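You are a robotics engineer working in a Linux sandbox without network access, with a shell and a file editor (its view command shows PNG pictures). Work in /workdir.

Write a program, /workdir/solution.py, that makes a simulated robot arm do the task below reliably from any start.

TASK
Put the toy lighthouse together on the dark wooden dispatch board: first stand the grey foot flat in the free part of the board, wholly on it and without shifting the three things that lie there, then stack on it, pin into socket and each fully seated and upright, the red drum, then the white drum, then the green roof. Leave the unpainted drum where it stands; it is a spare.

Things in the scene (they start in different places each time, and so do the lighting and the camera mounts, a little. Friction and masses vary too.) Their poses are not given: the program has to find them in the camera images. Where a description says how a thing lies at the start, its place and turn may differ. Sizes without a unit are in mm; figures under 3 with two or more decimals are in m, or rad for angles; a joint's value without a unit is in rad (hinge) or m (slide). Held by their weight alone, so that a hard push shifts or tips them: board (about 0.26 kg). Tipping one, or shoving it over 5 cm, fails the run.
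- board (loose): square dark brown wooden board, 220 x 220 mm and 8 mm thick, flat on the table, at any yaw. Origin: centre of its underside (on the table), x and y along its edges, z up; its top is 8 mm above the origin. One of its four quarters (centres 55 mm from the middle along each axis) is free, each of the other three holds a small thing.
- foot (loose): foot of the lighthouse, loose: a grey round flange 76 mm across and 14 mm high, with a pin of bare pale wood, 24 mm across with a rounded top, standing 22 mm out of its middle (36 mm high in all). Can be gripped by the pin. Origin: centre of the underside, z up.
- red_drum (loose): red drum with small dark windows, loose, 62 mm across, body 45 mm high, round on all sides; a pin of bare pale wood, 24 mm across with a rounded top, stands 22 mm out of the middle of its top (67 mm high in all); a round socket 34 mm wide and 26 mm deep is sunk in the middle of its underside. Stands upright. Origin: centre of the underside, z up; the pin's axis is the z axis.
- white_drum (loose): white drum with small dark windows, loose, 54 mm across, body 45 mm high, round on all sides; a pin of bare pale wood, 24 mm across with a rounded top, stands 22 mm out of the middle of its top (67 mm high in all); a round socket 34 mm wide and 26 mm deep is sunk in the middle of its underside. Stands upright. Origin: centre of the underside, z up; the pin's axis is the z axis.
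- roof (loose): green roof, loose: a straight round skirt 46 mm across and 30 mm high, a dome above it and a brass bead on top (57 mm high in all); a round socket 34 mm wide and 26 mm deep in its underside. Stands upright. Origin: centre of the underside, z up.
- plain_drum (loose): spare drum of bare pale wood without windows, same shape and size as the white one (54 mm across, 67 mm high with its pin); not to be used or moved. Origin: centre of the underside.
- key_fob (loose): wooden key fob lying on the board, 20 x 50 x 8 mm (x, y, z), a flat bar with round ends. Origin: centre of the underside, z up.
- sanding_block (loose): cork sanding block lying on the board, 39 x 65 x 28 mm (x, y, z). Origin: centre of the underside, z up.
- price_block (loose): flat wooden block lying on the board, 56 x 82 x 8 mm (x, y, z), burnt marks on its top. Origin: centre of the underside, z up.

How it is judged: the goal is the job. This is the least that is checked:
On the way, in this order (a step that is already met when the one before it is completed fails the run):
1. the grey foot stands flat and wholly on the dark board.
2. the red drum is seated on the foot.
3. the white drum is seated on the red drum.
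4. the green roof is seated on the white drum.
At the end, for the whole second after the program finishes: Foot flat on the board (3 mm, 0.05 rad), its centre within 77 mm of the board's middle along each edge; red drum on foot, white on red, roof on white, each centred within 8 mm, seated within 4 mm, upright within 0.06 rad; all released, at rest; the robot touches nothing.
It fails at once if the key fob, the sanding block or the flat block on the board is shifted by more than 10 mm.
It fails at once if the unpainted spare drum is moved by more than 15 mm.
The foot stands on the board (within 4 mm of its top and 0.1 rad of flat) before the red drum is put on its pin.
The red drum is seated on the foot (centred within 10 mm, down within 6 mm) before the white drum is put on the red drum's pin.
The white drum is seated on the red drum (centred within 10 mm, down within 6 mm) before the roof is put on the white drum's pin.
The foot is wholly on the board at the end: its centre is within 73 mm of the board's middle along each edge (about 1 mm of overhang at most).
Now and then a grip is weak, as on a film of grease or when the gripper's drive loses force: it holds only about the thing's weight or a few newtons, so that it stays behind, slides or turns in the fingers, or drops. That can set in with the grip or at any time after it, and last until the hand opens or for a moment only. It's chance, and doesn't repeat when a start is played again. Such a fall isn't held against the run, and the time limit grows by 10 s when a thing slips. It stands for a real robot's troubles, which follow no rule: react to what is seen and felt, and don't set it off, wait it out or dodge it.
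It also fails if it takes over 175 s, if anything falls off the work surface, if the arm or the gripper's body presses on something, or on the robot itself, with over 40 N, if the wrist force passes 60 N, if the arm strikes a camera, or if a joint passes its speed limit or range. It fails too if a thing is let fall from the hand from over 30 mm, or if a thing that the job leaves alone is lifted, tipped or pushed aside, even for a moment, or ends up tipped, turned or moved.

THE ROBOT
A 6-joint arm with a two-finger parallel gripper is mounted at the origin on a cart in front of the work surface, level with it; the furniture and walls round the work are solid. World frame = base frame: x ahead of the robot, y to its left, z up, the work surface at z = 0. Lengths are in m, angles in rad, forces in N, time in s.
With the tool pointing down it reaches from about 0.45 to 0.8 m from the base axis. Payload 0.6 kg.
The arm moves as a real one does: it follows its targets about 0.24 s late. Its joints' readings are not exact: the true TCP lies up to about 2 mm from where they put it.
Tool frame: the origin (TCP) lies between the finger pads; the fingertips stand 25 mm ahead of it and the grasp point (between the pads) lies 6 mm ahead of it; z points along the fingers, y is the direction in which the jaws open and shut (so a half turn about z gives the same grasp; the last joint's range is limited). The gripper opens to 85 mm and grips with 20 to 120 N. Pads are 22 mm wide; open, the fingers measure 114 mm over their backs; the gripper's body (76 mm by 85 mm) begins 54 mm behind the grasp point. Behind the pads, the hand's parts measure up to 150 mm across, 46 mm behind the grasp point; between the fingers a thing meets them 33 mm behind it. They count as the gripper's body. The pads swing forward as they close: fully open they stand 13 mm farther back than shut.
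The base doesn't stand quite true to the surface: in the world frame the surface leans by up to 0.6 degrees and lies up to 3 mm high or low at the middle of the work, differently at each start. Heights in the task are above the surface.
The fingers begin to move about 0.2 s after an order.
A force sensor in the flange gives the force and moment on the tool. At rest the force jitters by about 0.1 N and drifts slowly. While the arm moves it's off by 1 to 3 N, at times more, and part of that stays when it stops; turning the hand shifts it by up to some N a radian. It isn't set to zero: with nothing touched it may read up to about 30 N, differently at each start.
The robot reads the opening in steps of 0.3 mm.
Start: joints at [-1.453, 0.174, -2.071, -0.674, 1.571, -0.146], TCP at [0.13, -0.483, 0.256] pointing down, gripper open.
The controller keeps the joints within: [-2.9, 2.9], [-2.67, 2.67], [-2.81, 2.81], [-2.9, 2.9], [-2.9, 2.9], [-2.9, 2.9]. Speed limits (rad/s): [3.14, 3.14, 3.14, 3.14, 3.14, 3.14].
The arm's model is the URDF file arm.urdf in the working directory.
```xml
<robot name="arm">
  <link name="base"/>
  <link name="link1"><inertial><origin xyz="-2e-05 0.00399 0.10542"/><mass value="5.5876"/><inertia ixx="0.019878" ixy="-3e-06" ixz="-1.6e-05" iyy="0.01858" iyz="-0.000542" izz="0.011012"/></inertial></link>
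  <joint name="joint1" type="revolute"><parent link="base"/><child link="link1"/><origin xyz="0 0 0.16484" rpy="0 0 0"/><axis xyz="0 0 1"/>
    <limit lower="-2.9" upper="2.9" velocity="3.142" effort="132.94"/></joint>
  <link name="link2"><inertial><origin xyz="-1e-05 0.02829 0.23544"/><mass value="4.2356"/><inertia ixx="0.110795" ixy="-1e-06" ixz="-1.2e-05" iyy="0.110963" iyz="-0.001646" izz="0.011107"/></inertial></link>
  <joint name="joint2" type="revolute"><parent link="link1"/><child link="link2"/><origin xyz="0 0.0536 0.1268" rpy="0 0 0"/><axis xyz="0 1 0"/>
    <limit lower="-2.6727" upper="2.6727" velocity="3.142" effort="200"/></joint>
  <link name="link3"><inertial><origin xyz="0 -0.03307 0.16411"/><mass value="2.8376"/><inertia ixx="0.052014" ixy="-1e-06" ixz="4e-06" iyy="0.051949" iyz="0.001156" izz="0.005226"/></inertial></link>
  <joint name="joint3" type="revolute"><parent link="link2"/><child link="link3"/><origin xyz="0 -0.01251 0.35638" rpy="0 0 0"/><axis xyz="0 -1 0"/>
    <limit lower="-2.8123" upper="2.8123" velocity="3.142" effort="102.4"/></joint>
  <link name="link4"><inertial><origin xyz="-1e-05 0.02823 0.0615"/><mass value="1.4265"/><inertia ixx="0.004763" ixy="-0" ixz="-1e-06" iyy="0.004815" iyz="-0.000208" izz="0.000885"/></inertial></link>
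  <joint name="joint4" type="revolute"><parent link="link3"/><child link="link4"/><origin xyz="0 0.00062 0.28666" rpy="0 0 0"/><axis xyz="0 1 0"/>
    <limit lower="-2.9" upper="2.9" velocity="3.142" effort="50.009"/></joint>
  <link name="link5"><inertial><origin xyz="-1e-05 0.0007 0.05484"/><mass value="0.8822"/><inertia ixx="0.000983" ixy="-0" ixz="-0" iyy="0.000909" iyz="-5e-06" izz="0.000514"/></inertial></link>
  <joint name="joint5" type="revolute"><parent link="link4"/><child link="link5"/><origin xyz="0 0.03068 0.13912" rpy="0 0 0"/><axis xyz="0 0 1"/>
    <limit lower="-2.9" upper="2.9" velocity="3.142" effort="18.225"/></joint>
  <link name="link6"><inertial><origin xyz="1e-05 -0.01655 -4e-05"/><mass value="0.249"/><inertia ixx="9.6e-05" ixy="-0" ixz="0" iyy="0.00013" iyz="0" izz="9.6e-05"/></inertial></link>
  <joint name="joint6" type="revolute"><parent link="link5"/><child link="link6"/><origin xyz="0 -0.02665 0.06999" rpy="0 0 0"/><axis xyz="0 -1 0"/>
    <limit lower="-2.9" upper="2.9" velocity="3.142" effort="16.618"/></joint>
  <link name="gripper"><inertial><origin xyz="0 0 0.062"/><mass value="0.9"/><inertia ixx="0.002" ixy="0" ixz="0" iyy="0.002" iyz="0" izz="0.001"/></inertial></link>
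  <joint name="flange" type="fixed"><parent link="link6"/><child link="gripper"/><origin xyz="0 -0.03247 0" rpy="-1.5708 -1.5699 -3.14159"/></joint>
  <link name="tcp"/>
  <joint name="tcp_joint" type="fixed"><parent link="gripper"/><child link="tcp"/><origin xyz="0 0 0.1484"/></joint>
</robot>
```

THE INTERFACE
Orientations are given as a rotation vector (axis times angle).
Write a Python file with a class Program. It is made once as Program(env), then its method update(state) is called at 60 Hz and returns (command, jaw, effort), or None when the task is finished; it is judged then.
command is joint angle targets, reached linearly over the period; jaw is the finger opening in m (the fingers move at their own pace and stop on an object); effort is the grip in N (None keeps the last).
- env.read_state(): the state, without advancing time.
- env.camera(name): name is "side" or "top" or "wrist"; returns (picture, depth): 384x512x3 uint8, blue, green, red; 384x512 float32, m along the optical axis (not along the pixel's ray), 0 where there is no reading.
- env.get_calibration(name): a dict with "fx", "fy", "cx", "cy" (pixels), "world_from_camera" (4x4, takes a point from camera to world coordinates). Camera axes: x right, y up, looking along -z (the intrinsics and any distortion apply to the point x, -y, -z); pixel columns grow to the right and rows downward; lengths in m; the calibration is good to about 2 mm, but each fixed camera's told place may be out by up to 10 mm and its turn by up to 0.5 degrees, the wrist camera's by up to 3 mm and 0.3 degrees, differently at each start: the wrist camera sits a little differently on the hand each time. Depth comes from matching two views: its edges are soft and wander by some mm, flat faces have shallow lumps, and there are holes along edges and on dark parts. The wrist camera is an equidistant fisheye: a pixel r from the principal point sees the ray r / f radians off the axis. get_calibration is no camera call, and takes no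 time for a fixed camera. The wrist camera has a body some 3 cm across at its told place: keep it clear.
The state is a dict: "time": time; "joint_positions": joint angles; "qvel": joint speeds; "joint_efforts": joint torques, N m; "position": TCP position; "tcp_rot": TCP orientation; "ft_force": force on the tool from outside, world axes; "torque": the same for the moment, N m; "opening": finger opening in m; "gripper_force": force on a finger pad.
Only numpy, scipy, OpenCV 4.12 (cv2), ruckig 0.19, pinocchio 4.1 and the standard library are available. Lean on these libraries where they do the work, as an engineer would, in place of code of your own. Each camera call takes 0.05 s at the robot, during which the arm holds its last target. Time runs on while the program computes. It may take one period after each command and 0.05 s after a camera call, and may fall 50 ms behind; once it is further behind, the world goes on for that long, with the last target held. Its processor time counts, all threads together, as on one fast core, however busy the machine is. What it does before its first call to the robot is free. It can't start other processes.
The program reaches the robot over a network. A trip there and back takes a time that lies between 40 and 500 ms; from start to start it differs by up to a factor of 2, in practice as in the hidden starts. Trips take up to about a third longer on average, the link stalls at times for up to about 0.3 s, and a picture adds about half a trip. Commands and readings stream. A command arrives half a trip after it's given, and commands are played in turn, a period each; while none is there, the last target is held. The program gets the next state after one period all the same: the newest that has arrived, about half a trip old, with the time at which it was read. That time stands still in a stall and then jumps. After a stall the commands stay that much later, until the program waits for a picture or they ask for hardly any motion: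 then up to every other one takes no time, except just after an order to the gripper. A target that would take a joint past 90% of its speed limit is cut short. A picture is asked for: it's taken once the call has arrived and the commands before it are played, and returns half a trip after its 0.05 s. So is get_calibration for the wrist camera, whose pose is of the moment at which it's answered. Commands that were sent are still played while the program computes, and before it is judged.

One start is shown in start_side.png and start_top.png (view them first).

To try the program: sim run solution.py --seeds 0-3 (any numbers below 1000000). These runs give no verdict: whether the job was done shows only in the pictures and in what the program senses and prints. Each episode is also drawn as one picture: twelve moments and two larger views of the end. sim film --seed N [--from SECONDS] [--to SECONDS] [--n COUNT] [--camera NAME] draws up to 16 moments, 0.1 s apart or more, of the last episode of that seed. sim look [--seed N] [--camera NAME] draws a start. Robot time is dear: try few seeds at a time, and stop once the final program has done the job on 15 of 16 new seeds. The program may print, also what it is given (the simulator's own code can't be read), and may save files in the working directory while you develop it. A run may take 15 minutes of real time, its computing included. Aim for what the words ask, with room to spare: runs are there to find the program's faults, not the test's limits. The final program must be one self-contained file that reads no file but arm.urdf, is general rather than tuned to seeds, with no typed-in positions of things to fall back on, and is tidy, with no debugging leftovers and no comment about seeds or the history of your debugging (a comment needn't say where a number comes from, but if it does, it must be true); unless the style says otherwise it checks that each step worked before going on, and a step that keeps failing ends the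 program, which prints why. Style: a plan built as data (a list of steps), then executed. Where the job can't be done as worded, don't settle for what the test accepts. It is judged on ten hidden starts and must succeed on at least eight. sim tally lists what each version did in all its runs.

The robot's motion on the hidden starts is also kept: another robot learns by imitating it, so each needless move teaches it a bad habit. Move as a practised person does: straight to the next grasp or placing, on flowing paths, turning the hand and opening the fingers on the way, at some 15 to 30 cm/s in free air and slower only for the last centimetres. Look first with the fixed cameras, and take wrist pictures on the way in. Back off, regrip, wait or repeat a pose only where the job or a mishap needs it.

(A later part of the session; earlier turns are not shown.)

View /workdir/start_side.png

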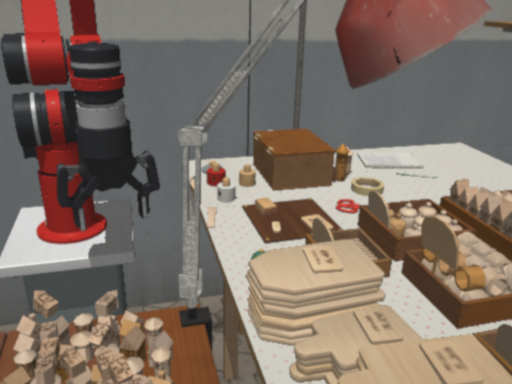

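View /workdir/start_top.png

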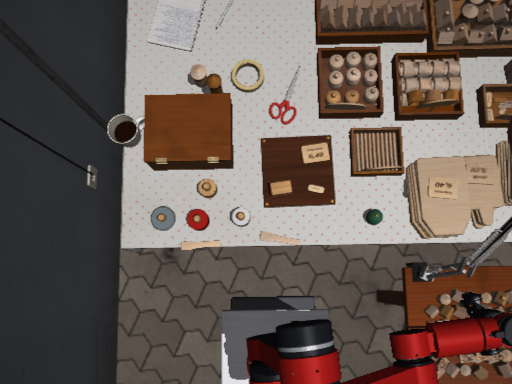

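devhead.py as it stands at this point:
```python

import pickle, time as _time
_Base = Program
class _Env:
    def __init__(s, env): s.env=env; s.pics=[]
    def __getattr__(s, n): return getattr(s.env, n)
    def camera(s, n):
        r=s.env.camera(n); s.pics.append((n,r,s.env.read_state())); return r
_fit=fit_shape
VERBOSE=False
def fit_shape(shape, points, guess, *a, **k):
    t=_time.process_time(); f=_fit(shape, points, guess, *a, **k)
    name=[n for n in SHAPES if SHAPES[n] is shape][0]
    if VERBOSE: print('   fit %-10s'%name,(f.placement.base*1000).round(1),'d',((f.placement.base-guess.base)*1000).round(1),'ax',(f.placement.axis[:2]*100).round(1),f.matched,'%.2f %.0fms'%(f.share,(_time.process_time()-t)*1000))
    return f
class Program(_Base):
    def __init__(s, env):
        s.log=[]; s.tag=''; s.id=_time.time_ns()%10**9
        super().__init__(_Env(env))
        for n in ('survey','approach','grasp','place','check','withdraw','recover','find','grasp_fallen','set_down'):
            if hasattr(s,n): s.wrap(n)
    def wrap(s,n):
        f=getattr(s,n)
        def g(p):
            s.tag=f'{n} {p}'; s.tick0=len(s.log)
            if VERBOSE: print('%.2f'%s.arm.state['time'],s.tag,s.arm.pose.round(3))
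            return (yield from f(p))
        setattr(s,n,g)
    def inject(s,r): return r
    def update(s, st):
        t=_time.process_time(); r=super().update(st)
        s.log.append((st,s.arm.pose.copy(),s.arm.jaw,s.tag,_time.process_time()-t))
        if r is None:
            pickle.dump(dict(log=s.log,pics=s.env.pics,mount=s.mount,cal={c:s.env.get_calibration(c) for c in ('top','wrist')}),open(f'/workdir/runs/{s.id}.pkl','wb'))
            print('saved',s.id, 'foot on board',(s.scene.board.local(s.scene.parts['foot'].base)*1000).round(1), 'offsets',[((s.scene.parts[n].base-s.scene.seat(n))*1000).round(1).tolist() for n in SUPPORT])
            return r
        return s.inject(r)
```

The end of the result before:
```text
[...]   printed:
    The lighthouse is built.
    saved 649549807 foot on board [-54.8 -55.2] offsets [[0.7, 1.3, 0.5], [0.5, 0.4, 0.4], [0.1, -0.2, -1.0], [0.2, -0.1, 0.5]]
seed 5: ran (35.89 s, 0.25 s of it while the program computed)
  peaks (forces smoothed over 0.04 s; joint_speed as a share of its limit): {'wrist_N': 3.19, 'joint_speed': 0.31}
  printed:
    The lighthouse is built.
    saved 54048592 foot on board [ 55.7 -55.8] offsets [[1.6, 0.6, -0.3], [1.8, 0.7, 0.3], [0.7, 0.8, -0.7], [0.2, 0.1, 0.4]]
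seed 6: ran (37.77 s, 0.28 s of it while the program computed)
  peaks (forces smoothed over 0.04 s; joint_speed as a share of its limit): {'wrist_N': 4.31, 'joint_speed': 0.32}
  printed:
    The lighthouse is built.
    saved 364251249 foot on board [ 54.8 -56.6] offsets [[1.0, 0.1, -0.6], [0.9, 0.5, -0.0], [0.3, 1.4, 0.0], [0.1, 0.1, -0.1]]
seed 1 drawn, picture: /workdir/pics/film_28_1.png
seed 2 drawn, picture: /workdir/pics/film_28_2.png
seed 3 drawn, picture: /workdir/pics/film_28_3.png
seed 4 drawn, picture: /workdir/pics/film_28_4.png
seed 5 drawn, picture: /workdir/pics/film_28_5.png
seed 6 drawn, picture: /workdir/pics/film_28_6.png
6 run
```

```bash
cd /workdir; cat > ends.py <<'E'
import sys,cv2,numpy as np
ims=[]
for f in sys.argv[1:]:
    im=cv2.imread(f); w=im[675:,:600]; side=cv2.resize(im[450+70:450+170,900+100:900+215],None,fx=3,fy=3,interpolation=cv2.INTER_CUBIC)
    ims.append(cv2.putText(np.hstack([w[30:330,170:425],side]),f.split('_')[-1][:-4],(5,20),0,0.7,(0,255,255),2))
while len(ims)%3: ims.append(ims[0]*0)
cv2.imwrite('pics/e.png',np.vstack([np.hstack(ims[i:i+3]) for i in range(0,len(ims),3)]))
E
python3 ends.py pics/film_28_*.png; cat > scan.py <<'E'
import sys,pickle,numpy as np,itertools
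for f in sys.argv[1:]:
    log=pickle.load(open(f,'rb'))['log']; o=[]
    for tag,g in itertools.groupby(log,key=lambda l:l[3]):
        g=list(g)
        if tag.startswith('place'):
            g=g[5:]; gf=[l[0]['gripper_force'] for l in g]; op=[l[0]['opening']*1000 for l in g]
            o.append('%s gf %.0f-%.0f op %.1f-%.1f'%(tag[6:9],min(gf),max(gf),min(op),max(op)))
    print(f,' | '.join(o))
E
python3 scan.py runs/*.pkl
```

View /workdir/pics/e.png

```text
runs/151098529.pkl foo gf 22-22 op 22.8-22.8 | red gf 25-25 op 61.2-61.2 | whi gf 24-24 op 53.3-53.3 | roo gf 23-23 op 44.8-44.8
runs/337946728.pkl foo gf 22-22 op 22.5-22.5 | red gf 25-25 op 61.2-61.2 | whi gf 23-24 op 53.3-53.3 | roo gf 22-23 op 45.3-45.6
runs/364251249.pkl foo gf 14-23 op 22.8-23.1 | red gf 25-25 op 61.2-61.2 | whi gf 10-24 op 53.3-53.5 | roo gf 23-23 op 45.6-45.6
runs/54048592.pkl foo gf 23-23 op 22.8-22.8 | red gf 25-25 op 61.2-61.2 | whi gf 24-24 op 53.5-53.5 | roo gf 23-23 op 45.6-45.6
runs/649549807.pkl foo gf 22-22 op 22.8-22.8 | red gf 24-25 op 61.5-61.5 | whi gf 23-24 op 53.3-53.3 | roo gf 23-23 op 45.8-45.8
runs/77898745.pkl foo gf 22-23 op 22.8-22.8 | red gf 25-25 op 61.5-61.5 | whi gf 24-24 op 53.3-53.3 | roo gf 23-23 op 45.6-45.6
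runs/919002970.pkl foo gf 22-23 op 22.8-22.8 | red gf 25-25 op 61.2-61.2 | whi gf 24-24 op 53.5-53.5 | roo gf 23-23 op 45.0-45.0
```

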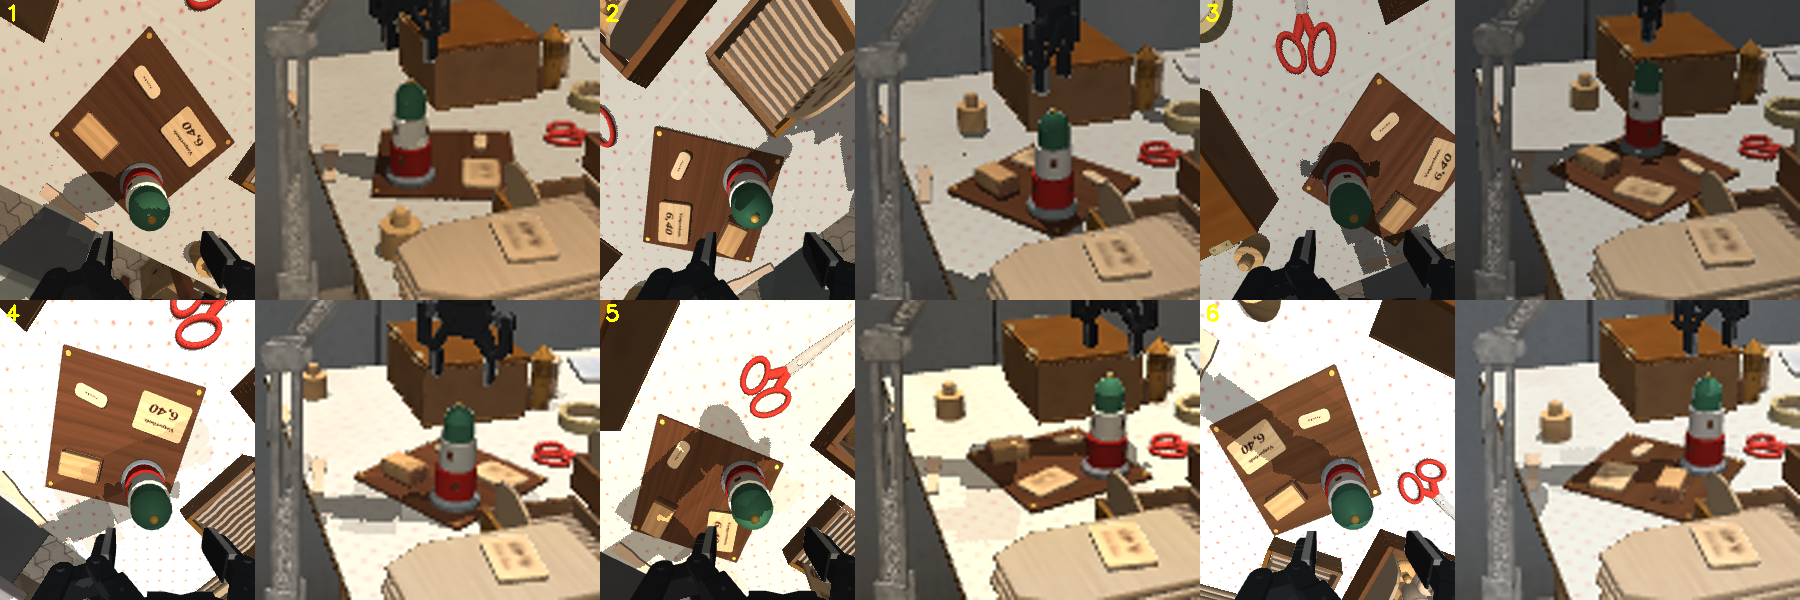

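```bash
cd /workdir; python3 - <<'E'
import pickle,numpy as np
log=pickle.load(open('runs/364251249.pkl','rb'))['log']
for i,l in enumerate(log):
    if l[3].startswith('place') and l[0]['gripper_force']<20: print(i,l[0]['time'],l[3],l[2],l[0]['gripper_force'],l[0]['opening'])
E
cat > inj.py <<'E'

_Dev=Program
class Program(_Dev):
    done=set(); until=-1; mis=False
    def inject(s,r):
        q,jaw,e=r; n=len(s.log); k=n-s.tick0
        if s.tag.startswith('place'):
            part=s.tag[6:]; f=FAULTS.get(part); 
            if f and part not in s.done:
                w=s.arm.state['opening']
                if f[0]=='open' and k>=f[1]: s.done.add(part); s.until=n+f[2]; s.w=w+0.0015; print('  INJECT',part,f,s.arm.state['time'])
        if n<s.until: jaw=s.w
        return q,jaw,e
    def measure_support(s,name,points):
        super().measure_support(name,points)
        f=FAULTS.get(name)
        if f and f[0]=='aim' and name not in s.done:
            s.done.add(name); p=s.scene.parts[SUPPORT[name]]; s.scene.parts[SUPPORT[name]]=Placement(p.base+f[1],p.axis); print('  INJECT aim'); s.undo=(SUPPORT[name],p)
    def recover(s,name):
        if getattr(s,'undo',None): s.scene.parts[s.undo[0]]=s.undo[1]; s.undo=None
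        return (yield from super().recover(name))
E
mk(){ (cat solution.py; sed 's/^VERBOSE=False/VERBOSE=True/' devhead.py; echo "FAULTS=$1"; cat inj.py) > dev.py; }; mk "{'foot':('open',1,30),'red_drum':('open',40,2),'white_drum':('open',13,20),'roof':('aim',np.array([0.011,0,0]))}"; sim run dev.py --seeds 1-1
```

```text
328 6.4083 place foot 0.0 15.379449937026948 0.023055
329 6.425 place foot 0.0 14.27589815837564 0.023055
330 6.4417 place foot 0.0 13.947063312821228 0.023055
331 6.4583 place foot 0.0 13.88513189652258 0.023055
332 6.475 place foot 0.0 13.638540242241106 0.023055
333 6.4917 place foot 0.0 13.64032526030769 0.023055
334 6.5083 place foot 0.0 13.58073235119491 0.023055
335 6.525 place foot 0.0 13.564183228679667 0.023055
336 6.5333 place foot 0.0 13.562716908228367 0.023055
337 6.55 place foot 0.0 13.549085631840398 0.023055
338 6.5667 place foot 0.0 13.545866332325431 0.023055
339 6.5917 place foot 0.0 13.540785343194557 0.023055
340 6.6083 place foot 0.0 13.539734853352456 0.023055
341 6.625 place foot 0.0 13.53874482164656 0.023055
342 6.6333 place foot 0.0 13.538432308051824 0.023055
343 6.65 place foot 0.0 13.537689011253633 0.023055
344 6.6667 place foot 0.0 13.53730935211729 0.023055
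345 6.6833 place foot 0.0 13.536707211837893 0.023055
346 6.7 place foot 0.0 13.536644597465965 0.023055
347 6.7167 place foot 0.0 13.53686193213207 0.023055
348 6.7333 place foot 0.0 13.536600733325486 0.023055
349 6.7583 place foot 0.0 13.536693413225294 0.023055
350 6.775 place foot 0.0 13.536283973496666 0.023055
351 6.7917 place foot 0.0 13.536419832366846 0.023055
352 6.8 place foot 0.0 13.536239646008426 0.023055
353 6.8167 place foot 0.0 13.535638884145555 0.023055
354 6.8333 place foot 0.0 13.535194206348251 0.023055
355 6.8583 place foot 0.0 13.534252000023343 0.023055
356 6.875 place foot 0.0 13.533854788378221 0.023055
357 6.8917 place foot 0.0 13.533544942579283 0.023055
358 6.9083 place foot 0.0 13.533464661736616 0.023055
359 6.925 place foot 0.0 13.53325122714864 0.023055
360 6.9417 place foot 0.0 13.533331536715423 0.023055
361 6.9583 place foot 0.0 13.533293712173418 0.023055
362 6.975 place foot 0.0 13.533602022627065 0.023055
363 6.9917 place foot 0.0 13.533454490940358 0.023055
364 7.0083 place foot 0.0 13.533396869493117 0.023055
365 7.0083 place foot 0.0 13.533396869493117 0.023055
366 7.0083 place foot 0.0 13.533396869493117 0.023055
367 7.025 place foot 0.0 13.533720987170454 0.023055
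368 7.0417 place foot 0.0 13.533506645890157 0.023055
369 7.0583 place foot 0.0 13.533353413513396 0.023055
370 7.1 place foot 0.0 13.533407649167657 0.023055
371 7.125 place foot 0.0 13.533389676738352 0.023055
372 7.1417 place foot 0.0 13.533584955443985 0.023055
373 7.1583 place foot 0.0 13.533454791974009 0.023055
374 7.175 place foot 0.0 13.533528800249996 0.023055
375 7.1917 place foot 0.0 13.533693165885552 0.023055
376 7.2083 place foot 0.0 13.533840880957086 0.023055
377 7.225 place foot 0.0 13.533736586084615 0.023055
378 7.2417 place foot 0.0 13.534018651495217 0.023055
379 7.2583 place foot 0.0 13.533827266165872 0.023055
380 7.275 place foot 0.0 13.53398667455167 0.023055
381 7.2917 place foot 0.0 13.533994908571003 0.023055
382 7.3083 place foot 0.0 13.534161569424441 0.023055
383 7.325 place foot 0.0 13.534126597400018 0.023055
384 7.3417 place foot 0.0 13.534382481948342 0.023055
385 7.3583 place foot 0.0 13.53433780473324 0.023055
386 7.375 place foot 0.0 13.534596044287355 0.023055
387 7.3917 place foot 0.0 13.534743216520155 0.023055
388 7.4083 place foot 0.0 13.534623857509587 0.023055
389 7.425 place foot 0.0 13.53477803581427 0.023055
390 7.4417 place foot 0.0 13.534846832262701 0.023055
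391 7.4417 place foot 0.0 13.534846832262701 0.023055
392 7.4583 place foot 0.0 13.534964954059205 0.023055
393 7.475 place foot 0.0 13.535131086036927 0.023055
394 7.4917 place foot 0.0 13.535734751013706 0.023055
395 7.525 place foot 0.0 13.53729680726019 0.023055
396 7.5417 place foot 0.0 13.538055729571852 0.023055
397 7.5583 place foot 0.0 13.537870793212505 0.023055
398 7.575 place foot 0.0 13.53760912992243 0.023055
399 7.5917 place foot 0.0 13.537822477369446 0.023055
400 7.6 place foot 0.0 13.539276329286167 0.023055
401 7.6167 place foot 0.0 13.539937749242199 0.023055
402 7.6333 place foot 0.0 13.54069748501388 0.023055
403 7.65 place foot 0.0 13.541261226442884 0.023055
404 7.675 place foot 0.0 13.541000343356018 0.023055
405 7.6917 place foot 0.0 13.540726075697194 0.023055
406 7.7083 place foot 0.0 13.540521728315298 0.023055
407 7.725 place foot 0.0 13.539828968339407 0.023055
408 7.7417 place foot 0.0 13.539784300588735 0.023055
409 7.7583 place foot 0.0 13.539132129532163 0.023055
410 7.7667 place foot 0.0 13.539025000753782 0.023055
411 7.7833 place foot 0.0 13.538596192628347 0.023055
412 7.8 place foot 0.0 13.538254421519014 0.023055
413 7.8167 place foot 0.0 13.537695588817087 0.023055
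414 7.8333 place foot 0.0 13.53735846823156 0.023055
415 7.85 place foot 0.0 13.537171095482563 0.023055
416 7.8667 place foot 0.0 13.536854540948298 0.023055
417 7.8917 place foot 0.0 13.53641704373672 0.023055
418 7.9083 place foot 0.0 13.536261469420197 0.023055
419 7.925 place foot 0.0 13.535987223807524 0.023055
420 7.9417 place foot 0.0 13.535923539590158 0.023055
421 7.9583 place foot 0.0 13.535805992405585 0.023055
422 7.975 place foot 0.0 13.535779021329972 0.023055
423 7.9917 place foot 0.0 13.535535499536309 0.023055
424 8.0083 place foot 0.0 13.535591700705254 0.023055
425 8.025 place foot 0.0 13.535501717519764 0.023055
426 8.0417 place foot 0.0 13.535631208779932 0.023055
427 8.0583 place foot 0.0 13.53559085137249 0.023055
428 8.075 place foot 0.0 13.535394765305 0.023055
429 8.0917 place foot 0.0 13.535563969463738 0.023055
430 8.0917 place foot 0.0 13.535563969463738 0.023055
431 8.0917 place foot 0.0 13.535563969463738 0.023055
432 8.1 place foot 0.0 13.535455503428011 0.023055
433 8.1167 place foot 0.0 13.53565211398518 0.023055
434 8.1333 place foot 0.0 13.535501400892826 0.023055
435 8.1833 place foot 0.0 13.535492679695835 0.023055
436 8.2083 place foot 0.0 13.535324137184261 0.023055
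437 8.225 place foot 0.0 13.535469287617161 0.023055
438 8.2417 place foot 0.0 13.535522068931414 0.023055
439 8.2583 place foot 0.0 13.535401565799248 0.023055
440 8.275 place foot 0.0 13.535681666469372 0.023055
441 8.2917 place foot 0.0 13.535496880585924 0.023055
442 8.3083 place foot 0.0 13.535501584693748 0.023055
443 8.325 place foot 0.0 13.535507005690306 0.023055
444 8.3417 place foot 0.0 13.5353924108108 0.023055
445 8.3583 place foot 0.0 13.534342769298746 0.023055
446 8.3667 place foot 0.0 13.534216541223714 0.023055
447 8.3833 place foot 0.0 13.534154789039121 0.023055
448 8.4 place foot 0.0 13.533805276152862 0.023055
449 8.425 place foot 0.0 13.53315982456138 0.023055
450 8.4417 place foot 0.0 13.53270719588977 0.023055
451 8.4583 place foot 0.0 13.532292073588224 0.023055
452 8.475 place foot 0.0 13.530792226537187 0.023055
453 8.4917 place foot 0.0 13.530286215841443 0.023055
454 8.5083 place foot 0.0 13.530220433440263 0.023055
455 8.525 place foot 0.0 13.530610118493769 0.023055
456 8.5417 place foot 0.0 13.530268017885874 0.023055
457 8.5583 place foot 0.0 13.530106792278502 0.023055
458 8.575 place foot 0.0 13.530348148146913 0.023055
459 8.8333 place foot 0.0 13.534526663476072 0.023055
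460 8.85 place foot 0.0 13.534703605254208 0.023055
461 8.8667 place foot 0.0 13.534658233984374 0.023055
462 8.8833 place foot 0.0 13.534575090573071 0.023055
463 8.9 place foot 0.0 13.534425837175377 0.023055
464 8.9167 place foot 0.0 13.534707034378926 0.023055
465 8.9333 place foot 0.0 13.534498079750392 0.023055
466 8.95 place foot 0.0 13.534381233823751 0.023055
467 8.975 place foot 0.0 13.53442321160287 0.023055
468 8.9917 place foot 0.0 13.534545702691503 0.023055
469 9.0083 place foot 0.0 13.53470091068516 0.023055
470 9.0083 place foot 0.0 13.53470091068516 0.023055
471 9.0167 place foot 0.0 13.534677892282616 0.023055
472 9.0333 place foot 0.0 13.534438312213979 0.023055
473 9.05 place foot 0.0 13.534620560910753 0.023055
474 9.0917 place foot 0.0 13.534478632855098 0.023055
475 9.1083 place foot 0.0 13.534422095796117 0.023055
476 9.1167 place foot 0.0 13.534793739188444 0.023055
477 9.1333 place foot 0.0 13.534953296419872 0.023055
478 9.15 place foot 0.0 13.534810502186474 0.023055
479 9.1667 place foot 0.0 13.534748666083942 0.023055
480 9.1833 place foot 0.0 13.534774773427216 0.023055
481 9.2 place foot 0.0 13.534737646623398 0.023055
482 9.2167 place foot 0.0 13.535040589156324 0.023055
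483 9.2333 place foot 0.0 13.534937505720563 0.023055
484 9.25 place foot 0.0 13.535603419298923 0.023055
485 9.2667 place foot 0.0 13.535435715260746 0.023055
486 9.2833 place foot 0.0 13.535911283307769 0.023055
487 9.3 place foot 0.0 13.535865190913228 0.023055
488 9.3167 place foot 0.0 13.535953698360572 0.023055
489 9.325 place foot 0.0 13.535823152517423 0.023055
490 9.325 place foot 0.0 13.535823152517423 0.023055
491 9.3417 place foot 0.0 13.535829319870345 0.023055
492 9.3583 place foot 0.0 13.535942983337463 0.023055
493 9.375 place foot 0.0 13.535736657163397 0.023055
494 9.3917 place foot 0.0 13.535850072413496 0.023055
495 9.4083 place foot 0.0 13.535485505324232 0.023055
496 9.425 place foot 0.0 13.535076998713294 0.023055
497 9.475 place foot 0.0 13.53334917639927 0.023055
498 9.4917 place foot 0.0 13.532872048181162 0.023055
499 9.5 place foot 0.0 13.532834215556022 0.023055
500 9.5167 place foot 0.0 13.53286431748188 0.023055
501 9.5333 place foot 0.0 13.533019111663407 0.023055
502 9.5583 place foot 0.0 13.532857132902336 0.023055
503 9.575 place foot 0.0 13.53267912324668 0.023055
504 9.5917 place foot 0.0 13.532729800790548 0.023055
505 9.6 place foot 0.0 13.532625915944436 0.023055
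506 9.6167 place foot 0.0 13.532754404780007 0.023055
507 9.6333 place foot 0.0 13.532826163765321 0.023055
508 9.65 place foot 0.0 13.532954590316422 0.023055
509 9.6583 place foot 0.0 13.532759489651198 0.023055
510 9.675 place foot 0.0 13.532835305084063 0.023055
511 9.6917 place foot 0.0 13.532710144736484 0.023055
512 9.7083 place foot 0.048 13.532964615745868 0.023055
513 9.7083 place foot 0.048 13.532964615745868 0.023055
514 9.725 place foot 0.048 13.532868448590989 0.023055
515 9.7417 place foot 0.048 13.532902424343547 0.023055
516 9.7583 place foot 0.048 13.532929598565033 0.023055
517 9.7667 place foot 0.048 13.532960230362505 0.023055
518 9.7833 place foot 0.048 13.532894263621529 0.023055
519 9.8 place foot 0.048 13.533024669097813 0.023055
520 9.8083 place foot 0.048 13.532887077858504 0.023055
521 9.875 place foot 0.048 13.532976460842292 0.023055
522 9.8917 place foot 0.048 13.532897894940561 0.023055
523 9.9083 place foot 0.048 13.532926694520029 0.023055
1231 23.2917 place white_drum 0.0 12.273001670837402 0.05353
1232 23.3 place white_drum 0.0 11.456776857376099 0.05353
1233 23.3167 place white_drum 0.0 11.46356463432312 0.05353
1234 23.3333 place white_drum 0.0 11.380595862865448 0.05353
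1235 23.35 place white_drum 0.0 10.230936259031296 0.05353
1236 23.3917 place white_drum 0.0 9.859195947647095 0.05353
1237 23.4083 place white_drum 0.0 9.788731634616852 0.05353
1238 23.425 place white_drum 0.0 9.78625863790512 0.05353
1239 23.4417 place white_drum 0.0 9.745526611804962 0.05353
1240 23.4583 place white_drum 0.0 9.737387895584106 0.05353
1241 23.4667 place white_drum 0.0 9.735649824142456 0.05353
1242 23.4833 place white_drum 0.0 9.726883918046951 0.05353
1243 23.5 place white_drum 0.0 9.719946384429932 0.05353
1244 23.5167 place white_drum 0.0 9.715707153081894 0.05353
1245 23.5333 place white_drum 0.0 9.712543487548828 0.05353
1246 23.55 place white_drum 0.0 9.710251539945602 0.05353
1247 23.5667 place white_drum 0.0 9.708522856235504 0.05353
1248 23.5917 place white_drum 0.0 9.706629663705826 0.05353
1249 23.6083 place white_drum 0.0 9.706327021121979 0.05353
1250 23.625 place white_drum 0.0 9.705799520015717 0.05353
1251 23.625 place white_drum 0.0 9.705799520015717 0.05353
1252 23.6417 place white_drum 0.0 9.70551073551178 0.05353
1253 23.6583 place white_drum 0.0 9.705407917499542 0.05353
1254 23.675 place white_drum 0.0 9.705404788255692 0.05353
1255 23.7 place white_drum 0.0 9.705357402563095 0.05353
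1256 23.7167 place white_drum 0.0 9.705262184143066 0.05353
1257 23.7333 place white_drum 0.0 9.70537930727005 0.05353
1258 23.7333 place white_drum 0.0 9.70537930727005 0.05353
1259 23.75 place white_drum 0.0 9.705177694559097 0.05353
1260 23.7667 place white_drum 0.0 9.705164283514023 0.05353
1261 23.7833 place white_drum 0.0 9.705315381288528 0.05353
1262 23.8167 place white_drum 0.0 9.70535159111023 0.05353
1263 23.8333 place white_drum 0.0 9.70540165901184 0.05353
1264 23.8583 place white_drum 0.0 9.705453962087631 0.05353
1265 23.875 place white_drum 0.0 9.705241620540619 0.05353
1266 23.8917 place white_drum 0.0 9.70530554652214 0.05353
1267 23.8917 place white_drum 0.0 9.70530554652214 0.05353
1268 23.9083 place white_drum 0.0 9.705403447151184 0.05353
1269 23.925 place white_drum 0.0 9.705282747745514 0.05353
1270 23.9417 place white_drum 0.0 9.70523402094841 0.05353
1271 23.975 place white_drum 0.0 9.705273360013962 0.05353
1272 23.9917 place white_drum 0.0 9.705338180065155 0.05353
1273 24.0083 place white_drum 0.0 9.70536857843399 0.05353
1274 24.025 place white_drum 0.0 9.705488383769989 0.05353
1275 24.0417 place white_drum 0.0 9.70561534166336 0.05353
1276 24.0583 place white_drum 0.0 9.705418199300766 0.05353
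1277 24.075 place white_drum 0.0 9.705676138401031 0.05353
1278 24.0917 place white_drum 0.0 9.705657809972763 0.05353
1279 24.1083 place white_drum 0.0 9.70541775226593 0.05353
1280 24.125 place white_drum 0.0 9.705641716718674 0.05353
1281 24.1417 place white_drum 0.0 9.705643504858017 0.05353
1282 24.1583 place white_drum 0.0 9.705695360898972 0.05353
1283 24.1667 place white_drum 0.0 9.705604165792465 0.05353
1284 24.1833 place white_drum 0.0 9.705741852521896 0.05353
1285 24.2 place white_drum 0.0 9.705764204263687 0.05353
1286 24.2167 place white_drum 0.0 9.708888083696365 0.05353
1287 24.2333 place white_drum 0.0 9.709112495183945 0.05353
1288 24.25 place white_drum 0.0 9.709658771753311 0.05353
1289 24.2667 place white_drum 0.0 9.709847420454025 0.05353
1290 24.2917 place white_drum 0.0 9.710003435611725 0.05353
1291 24.3083 place white_drum 0.0 9.709909111261368 0.05353
1292 24.325 place white_drum 0.0 9.710155427455902 0.05353
1293 24.3417 place white_drum 0.0 9.709993600845337 0.05353
1294 24.3583 place white_drum 0.0 9.709975272417068 0.05353
1295 24.375 place white_drum 0.0 9.710377156734467 0.05353
1296 24.3917 place white_drum 0.0 9.71077412366867 0.05353
1297 24.4083 place white_drum 0.0 9.71090242266655 0.05353
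1298 24.425 place white_drum 0.0 9.71089705824852 0.05353
1299 24.4417 place white_drum 0.0 9.71130833029747 0.05353
1300 24.4583 place white_drum 0.0 9.711267650127411 0.05353
1301 24.7417 place white_drum 0.0 9.7109355032444 0.05353
1302 24.7583 place white_drum 0.0 9.710974395275116 0.05353
1303 24.775 place white_drum 0.0 9.7110915184021 0.05353
1304 24.7917 place white_drum 0.0 9.711145162582397 0.05353
1305 24.8083 place white_drum 0.0 9.71091315150261 0.05353
1306 24.825 place white_drum 0.0 9.71111923456192 0.05353
1307 24.8417 place white_drum 0.0 9.711120575666428 0.05353
1308 24.8583 place white_drum 0.0 9.711084812879562 0.05353
1309 24.875 place white_drum 0.0 9.71094086766243 0.05353
1310 24.8917 place white_drum 0.0 9.711117446422577 0.05353
1311 24.9083 place white_drum 0.0 9.711068719625473 0.05353
1312 24.9167 place white_drum 0.0 9.711115211248398 0.05353
1313 24.9333 place white_drum 0.0 9.711080342531204 0.05353
1314 24.95 place white_drum 0.0 9.711087048053741 0.05353
1315 24.9667 place white_drum 0.0 9.711235910654068 0.05353
1316 24.975 place white_drum 0.0 9.711095988750458 0.05353
1317 24.9917 place white_drum 0.0 9.711281508207321 0.05353
1318 25.0083 place white_drum 0.0 9.711210429668427 0.05353
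1319 25.0417 place white_drum 0.0 9.711189419031143 0.05353
1320 25.0583 place white_drum 0.0 9.711045026779175 0.05353
1321 25.075 place white_drum 0.0 9.711022228002548 0.05353
1322 25.0917 place white_drum 0.0 9.71070483326912 0.05353
1323 25.1083 place white_drum 0.0 9.711104482412338 0.05353
1324 25.125 place white_drum 0.0 9.710851013660431 0.05353
1325 25.1333 place white_drum 0.0 9.710899740457535 0.05353
1326 25.1333 place white_drum 0.0 9.710899740457535 0.05353
1327 25.15 place white_drum 0.0 9.71087247133255 0.05353
1328 25.1667 place white_drum 0.0 9.710896164178848 0.05353
1329 25.1833 place white_drum 0.0 9.7106172144413 0.05353
1330 25.2167 place white_drum 0.0 9.710448235273361 0.05353
1331 25.2333 place white_drum 0.0 9.710597097873688 0.05353
1332 25.25 place white_drum 0.0 9.710468798875809 0.05353
1333 25.2667 place white_drum 0.0 9.710662811994553 0.05353
1334 25.2833 place white_drum 0.0 9.71056044101715 0.05353
1335 25.3083 place white_drum 0.0 9.710652083158493 0.05353
1336 25.325 place white_drum 0.0 9.710787534713745 0.05353
1337 25.3417 place white_drum 0.0 9.710811227560043 0.05353
1338 25.3583 place white_drum 0.0 9.710775911808014 0.05353
1339 25.375 place white_drum 0.0 9.710759818553925 0.05353
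1340 25.3917 place white_drum 0.0 9.710742384195328 0.05353
1341 25.4083 place white_drum 0.0 9.710728526115417 0.05353
1342 25.425 place white_drum 0.0 9.710786193609238 0.05353
1343 25.4417 place white_drum 0.0 9.710864871740341 0.05353
1344 25.4583 place white_drum 0.0 9.710770547389984 0.05353
1345 25.475 place white_drum 0.0 9.710849672555923 0.05353
1346 25.4917 place white_drum 0.0 9.710951149463654 0.05353
1347 25.5083 place white_drum 0.0 9.710747301578522 0.05353
1348 25.525 place white_drum 0.0 9.710790663957596 0.05353
1349 25.5417 place white_drum 0.0 9.710808098316193 0.05353
1350 25.5583 place white_drum 0.0 9.71050500869751 0.05353
1351 25.575 place white_drum 0.0 9.710446447134018 0.05353
1352 25.5917 place white_drum 0.0 9.71055418252945 0.05353
1353 25.6083 place white_drum 0.0 9.71073567867279 0.05353
1354 25.625 place white_drum 0.0 9.710735231637955 0.05353
1355 25.6417 place white_drum 0.0 9.710807651281357 0.05353
1356 25.6583 place white_drum 0.0 9.710807204246521 0.05353
1357 25.675 place white_drum 0.0 9.710682928562164 0.05353
1358 25.6917 place white_drum 0.0 9.710817039012909 0.05353
1359 25.7083 place white_drum 0.0 9.711124151945114 0.05353
1360 25.725 place white_drum 0.0 9.711295813322067 0.05353
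1361 25.725 place white_drum 0.0 9.711295813322067 0.05353
1362 25.7333 place white_drum 0.0 9.711339622735977 0.05353
1363 25.75 place white_drum 0.0 9.711104035377502 0.05353
1364 25.7667 place white_drum 0.0 9.711037874221802 0.05353
1365 25.7833 place white_drum 0.0 9.710868448019028 0.05353
1366 25.8167 place white_drum 0.0 9.710728079080582 0.05353
1367 25.8333 place white_drum 0.0 9.71063420176506 0.05353
1368 25.85 place white_drum 0.0 9.710720926523209 0.05353
1369 25.8667 place white_drum 0.0 9.710740149021149 0.05353
1370 25.8833 place white_drum 0.0 9.710826426744461 0.05353
1371 25.8917 place white_drum 0.0 9.711085706949234 0.05353
1372 25.9083 place white_drum 0.0 9.711100459098816 0.05353
1373 25.925 place white_drum 0.0 9.71122607588768 0.05353
1374 25.9417 place white_drum 0.0 9.711130410432816 0.05353
1375 25.975 place white_drum 0.0 9.711041897535324 0.05353
1376 25.9917 place white_drum 0.0 9.711161255836487 0.05353
1377 26.0 place white_drum 0.0 9.711163938045502 0.05353
1378 26.0083 place white_drum 0.0 9.711285084486008 0.05353
1379 26.0083 place white_drum 0.0 9.711285084486008 0.05353
1380 26.0083 place white_drum 0.0 9.711285084486008 0.05353
1381 26.0083 place white_drum 0.0 9.711285084486008 0.05353
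1382 26.0083 place white_drum 0.0 9.711285084486008 0.05353
1383 26.1083 place white_drum 0.0 9.71128597855568 0.05353
1384 26.1167 place white_drum 0.0 9.711103588342667 0.05353
1385 26.1333 place white_drum 0.0 9.711199700832367 0.05353
1386 26.15 place white_drum 0.0 9.711233675479889 0.05353
1387 26.1667 place white_drum 0.078 9.71125915646553 0.05353
1388 26.1833 place white_drum 0.078 9.711073189973831 0.05353
1389 26.2 place white_drum 0.078 9.711187183856964 0.05353
1390 26.2167 place white_drum 0.078 9.711132198572159 0.05353
1391 26.2333 place white_drum 0.078 9.710926562547684 0.05353
1392 26.25 place white_drum 0.078 9.711110293865204 0.05353
1393 26.2667 place white_drum 0.078 9.710947126150131 0.05353
1394 26.2833 place white_drum 0.078 9.710777252912521 0.05353
1395 26.3 place white_drum 0.078 9.710797369480133 0.05353
1396 26.3167 place white_drum 0.078 9.711019098758698 0.05353
1397 26.3333 place white_drum 0.078 9.710911810398102 0.05353
1398 26.35 place white_drum 0.078 9.71101239323616 0.05353
seed 1: stopped at 42.77 s: the program stopped with an error, or used up its computing time (42.77 s, 0.28 s of it while the program computed)
  peaks (forces smoothed over 0.04 s; joint_speed as a share of its limit): {'wrist_N': 14.41, 'joint_speed': 0.29}
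  printed:
    Traceback (most recent call last):
      File "/workdir/dev.py", line 1037, in update
        t=_time.process_time(); r=super().update(st)
                                  ~~~~~~~~~~~~~~^^^^
      File "/workdir/dev.py", line 659, in update
        if next(self.run, "finished") == "finished":
           ~~~~^^^^^^^^^^^^^^^^^^^^^^
      File "/workdir/dev.py", line 669, in execute
        further = yield from getattr(self, step.action)(step.part)
                  ^^^^^^^^^^^^^^^^^^^^^^^^^^^^^^^^^^^^^^^^^^^^^^^^
      File "/workdir/dev.py", line 1033, in g
        return (yield from f(p))
                ^^^^^^^^^^^^^^^
      File "/workdir/dev.py", line 995, in set_down
        for goal in self.plan_set_down(name, self.held):
                    ~~~~~~~~~~~~~~~~~~^^^^^^^^^^^^^^^^^
      File "/workdir/dev.py", line 988, in plan_set_down
        if self.has_room([*before, pose], hand_spheres(SHAPES[name].opening), obstacles):
           ~~~~~~~~~~~~~^^^^^^^^^^^^^^^^^^^^^^^^^^^^^^^^^^^^^^^^^^^^^^^^^^^^^^^^^^^^^^^^
      File "/workdir/dev.py", line 978, in has_room
        and self.arm.can_reach(poses, obstacles))
            ~~~~~~~~~~~~~~~~~~^^^^^^^^^^^^^^^^^^
      File "/workdir/dev.py", line 597, in can_reach
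        if clearances(np.array([[0, 0, 0, 0, 0]]), wrist * [1, -1, -1, 1], obstacles)[0] < 0.01:
           ~~~~~~~~~~^^^^^^^^^^^^^^^^^^^^^^^^^^^^^^^^^^^^^^^^^^^^^^^^^^^^^^^^^^^^^^^^
      File "/workdir/dev.py", line 524, in clearances
        centres, level, tops = sphere_offsets(poses, spheres, columns)
                               ~~~~~~~~~~~~~~^^^^^^^^^^^^^^^^^^^^^^^^^
      File "/workdir/dev.py", line 514, in sphere_offsets
        centres = np.array([apply(tool_frame(pose), spheres[:, :3]) for pose in poses])
                                  ~~~~~~~~~~^^^^^^
      File "/workdir/dev.py", line 471, in tool_frame
        frame[:3, :3] = pin.rpy.rpyToMatrix(np.pi, pose[4], pose[3])
                        ~~~~~~~~~~~~~~~~~~~^^^^^^^^^^^^^^^^^^^^^^^^^
    Boost.Python.ArgumentError: Python argument types in
        None.rpyToMatrix(float, numpy.int64, numpy.int64)
    did not match C++ signature:
        rpyToMatrix(Eigen::MatrixBase<Eigen::Matrix<double, 3, 1, 0, 3, 1> > rpy)
        rpyToMatrix(double roll, double pitch, double yaw)
    0.07 survey None [ 0.13  -0.482  0.255 -1.308  0.005]
    0.47 approach foot [ 0.13  -0.482  0.255 -1.308  0.005]
       fit foot       [435.3 400.5   0.6] d [ 1.8  0.  -0.2] ax [1.6 0.4] 6104 0.99 40ms
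    5.23 grasp foot [0.421 0.394 0.119 0.768 0.   ]
    6.53 place foot [0.436 0.401 0.045 0.743 0.   ]
      INJECT foot ('open', 1, 30) 6.525
    7.4 s, place foot: it slipped in the fingers.
    7.86 recover foot [0.439 0.231 0.137 0.721 0.   ]
    8.18 find foot [0.439 0.231 0.137 0.721 0.   ]
       fit foot       [4.336e+02 4.008e+02 3.000e-01] d [-2.2  0.4 -0.6] ax [1.3 0. ] 5889 0.99 36ms
       fit foot       [4.336e+02 4.009e+02 3.000e-01] d [ 7.8  0.4 -0.6] ax [1.2 0.1] 5889 0.99 56ms
       fit foot       [4.336e+02 4.008e+02 3.000e-01] d [-2.2 10.4 -0.6] ax [1.2 0. ] 5889 0.99 24ms
       fit foot       [4.336e+02 4.009e+02 3.000e-01] d [-2.2 -9.6 -0.6] ax [1.2 0.1] 5889 0.99 20ms
       fit foot       [4.336e+02 4.008e+02 3.000e-01] d [ 7.8 -9.6 -0.6] ax [1.3 0. ] 5888 0.99 24ms
    9.31 grasp foot [0.419 0.319 0.14  0.721 0.   ]
    11.05 place foot [0.434 0.401 0.044 0.746 0.   ]
       fit foot       [-0.4 -1.5 44.1] d [ 0.  -1.1  0.1] ax [1.3 1. ] 7457 0.99 36ms
    14.93 check foot [ 0.466 -0.109  0.053  0.678  0.   ]
       fit foot       [ 464.8 -108.2    8.3] d [-0.3  0.4 -0.9] ax [1.6 0.6] 8400 1.00 36ms
    15.28 approach red_drum [ 0.466 -0.109  0.053  0.678  0.   ]
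       fit red_drum   [426.5 219.6   0.6] d [-2.8  2.1 -0.1] ax [1.5 0.4] 5451 1.00 24ms
    17.37 grasp red_drum [0.431 0.204 0.117 0.63  0.   ]
    18.73 place red_drum [0.427 0.22  0.043 0.625 0.   ]
      INJECT red_drum ('open', 40, 2) 19.3583
       fit red_drum   [-1.1 -1.9 43.1] d [-0.5 -1.7  1.1] ax [1.  0.5] 10747 1.00 40ms
       fit foot       [ 465.2 -108.3    8.5] d [ 0.4 -0.1  0.1] ax [2.  0.7] 4802 0.99 28ms
    22.30 check red_drum [ 0.467 -0.109  0.067  0.671  0.   ]
       fit red_drum   [ 465.4 -108.2   22.3] d [ 0.2  0.  -1.2] ax [ 1.5 -0.3] 11167 1.00 40ms
    22.63 approach white_drum [ 0.467 -0.109  0.067  0.671  0.   ]
       fit white_drum [ 5.029e+02  1.448e+02 -1.000e-01] d [ 1.4  0.2 -0.1] ax [0.9 0.7] 4051 1.00 16ms
    24.44 grasp white_drum [0.499 0.119 0.116 0.87  0.   ]
    25.88 place white_drum [0.503 0.145 0.042 0.731 0.   ]
      INJECT white_drum ('open', 13, 20) 26.05
    26.8 s, place white_drum: it slipped in the fingers.
    27.25 recover white_drum [ 0.463 -0.028  0.136  0.689  0.   ]
    27.54 find white_drum [ 0.463 -0.028  0.136  0.689  0.   ]
       fit white_drum [499.6 134.9  -0. ] d [-1.9  0.9 -0.8] ax [ 1.2 -0.3] 3524 0.99 16ms
       fit white_drum [499.6 134.9  -0. ] d [ 8.1  0.9 -0.8] ax [ 1.2 -0.3] 3524 0.99 20ms
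       fit white_drum [499.5 134.9  -0. ] d [-1.9 -9.1 -0.8] ax [ 1.2 -0.3] 3523 0.99 24ms
       fit white_drum [499.6 134.9  -0. ] d [-1.9 10.9 -0.8] ax [ 1.2 -0.3] 3524 0.99 24ms
       fit white_drum [499.6 134.9  -0. ] d [-11.9   0.9  -0.8] ax [ 1.2 -0.3] 3523 0.99 24ms
    28.62 grasp white_drum [0.467 0.053 0.139 0.689 0.   ]
    30.44 place white_drum [0.5   0.135 0.042 0.863 0.   ]
       fit white_drum [-2.1 -2.1 42.7] d [-1.9 -1.6  0.7] ax [2.  0.5] 8616 1.00 48ms
       fit red_drum   [ 465.6 -108.6   22.5] d [ 0.2 -0.4  0.3] ax [1.3 0.7] 3314 1.00 32ms
    33.73 check white_drum [ 0.469 -0.109  0.111  0.821  0.   ]
       fit white_drum [ 465.6 -108.3   67.3] d [ 0.   0.3 -1.3] ax [1.7 0.3] 9019 1.00 32ms
    34.06 approach roof [ 0.469 -0.109  0.111  0.821  0.   ]
       fit roof       [5.008e+02 3.337e+02 4.000e-01] d [ 0.9 -3.1 -0.1] ax [ 1.7 -0.2] 3058 1.00 20ms
    36.62 grasp roof [0.504 0.317 0.109 0.587 0.   ]
    37.92 place roof [0.501 0.334 0.033 0.587 0.   ]
       fit roof       [-1.3 -1.9 34.1] d [-0.9 -1.6  1.1] ax [1.8 0.9] 6044 1.00 28ms
       fit white_drum [ 465.8 -107.5   67.2] d [ 0.2  0.8 -0.1] ax [1.5 0.2] 3539 1.00 20ms
      INJECT aim
    41.8 s, place roof: the hand met something.
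    42.09 recover roof [ 0.479 -0.109  0.171  0.521  0.   ]
       fit roof       [-7.4 -2.3 32.1] d [-6.  -0.3 -2. ] ax [32.6  2.6] 5348 1.00 64ms
    42.72 set_down roof [ 0.479 -0.109  0.171  0.521  0.   ]
seed 1 drawn, picture: /workdir/pics/film_29_1.png
1 run
```

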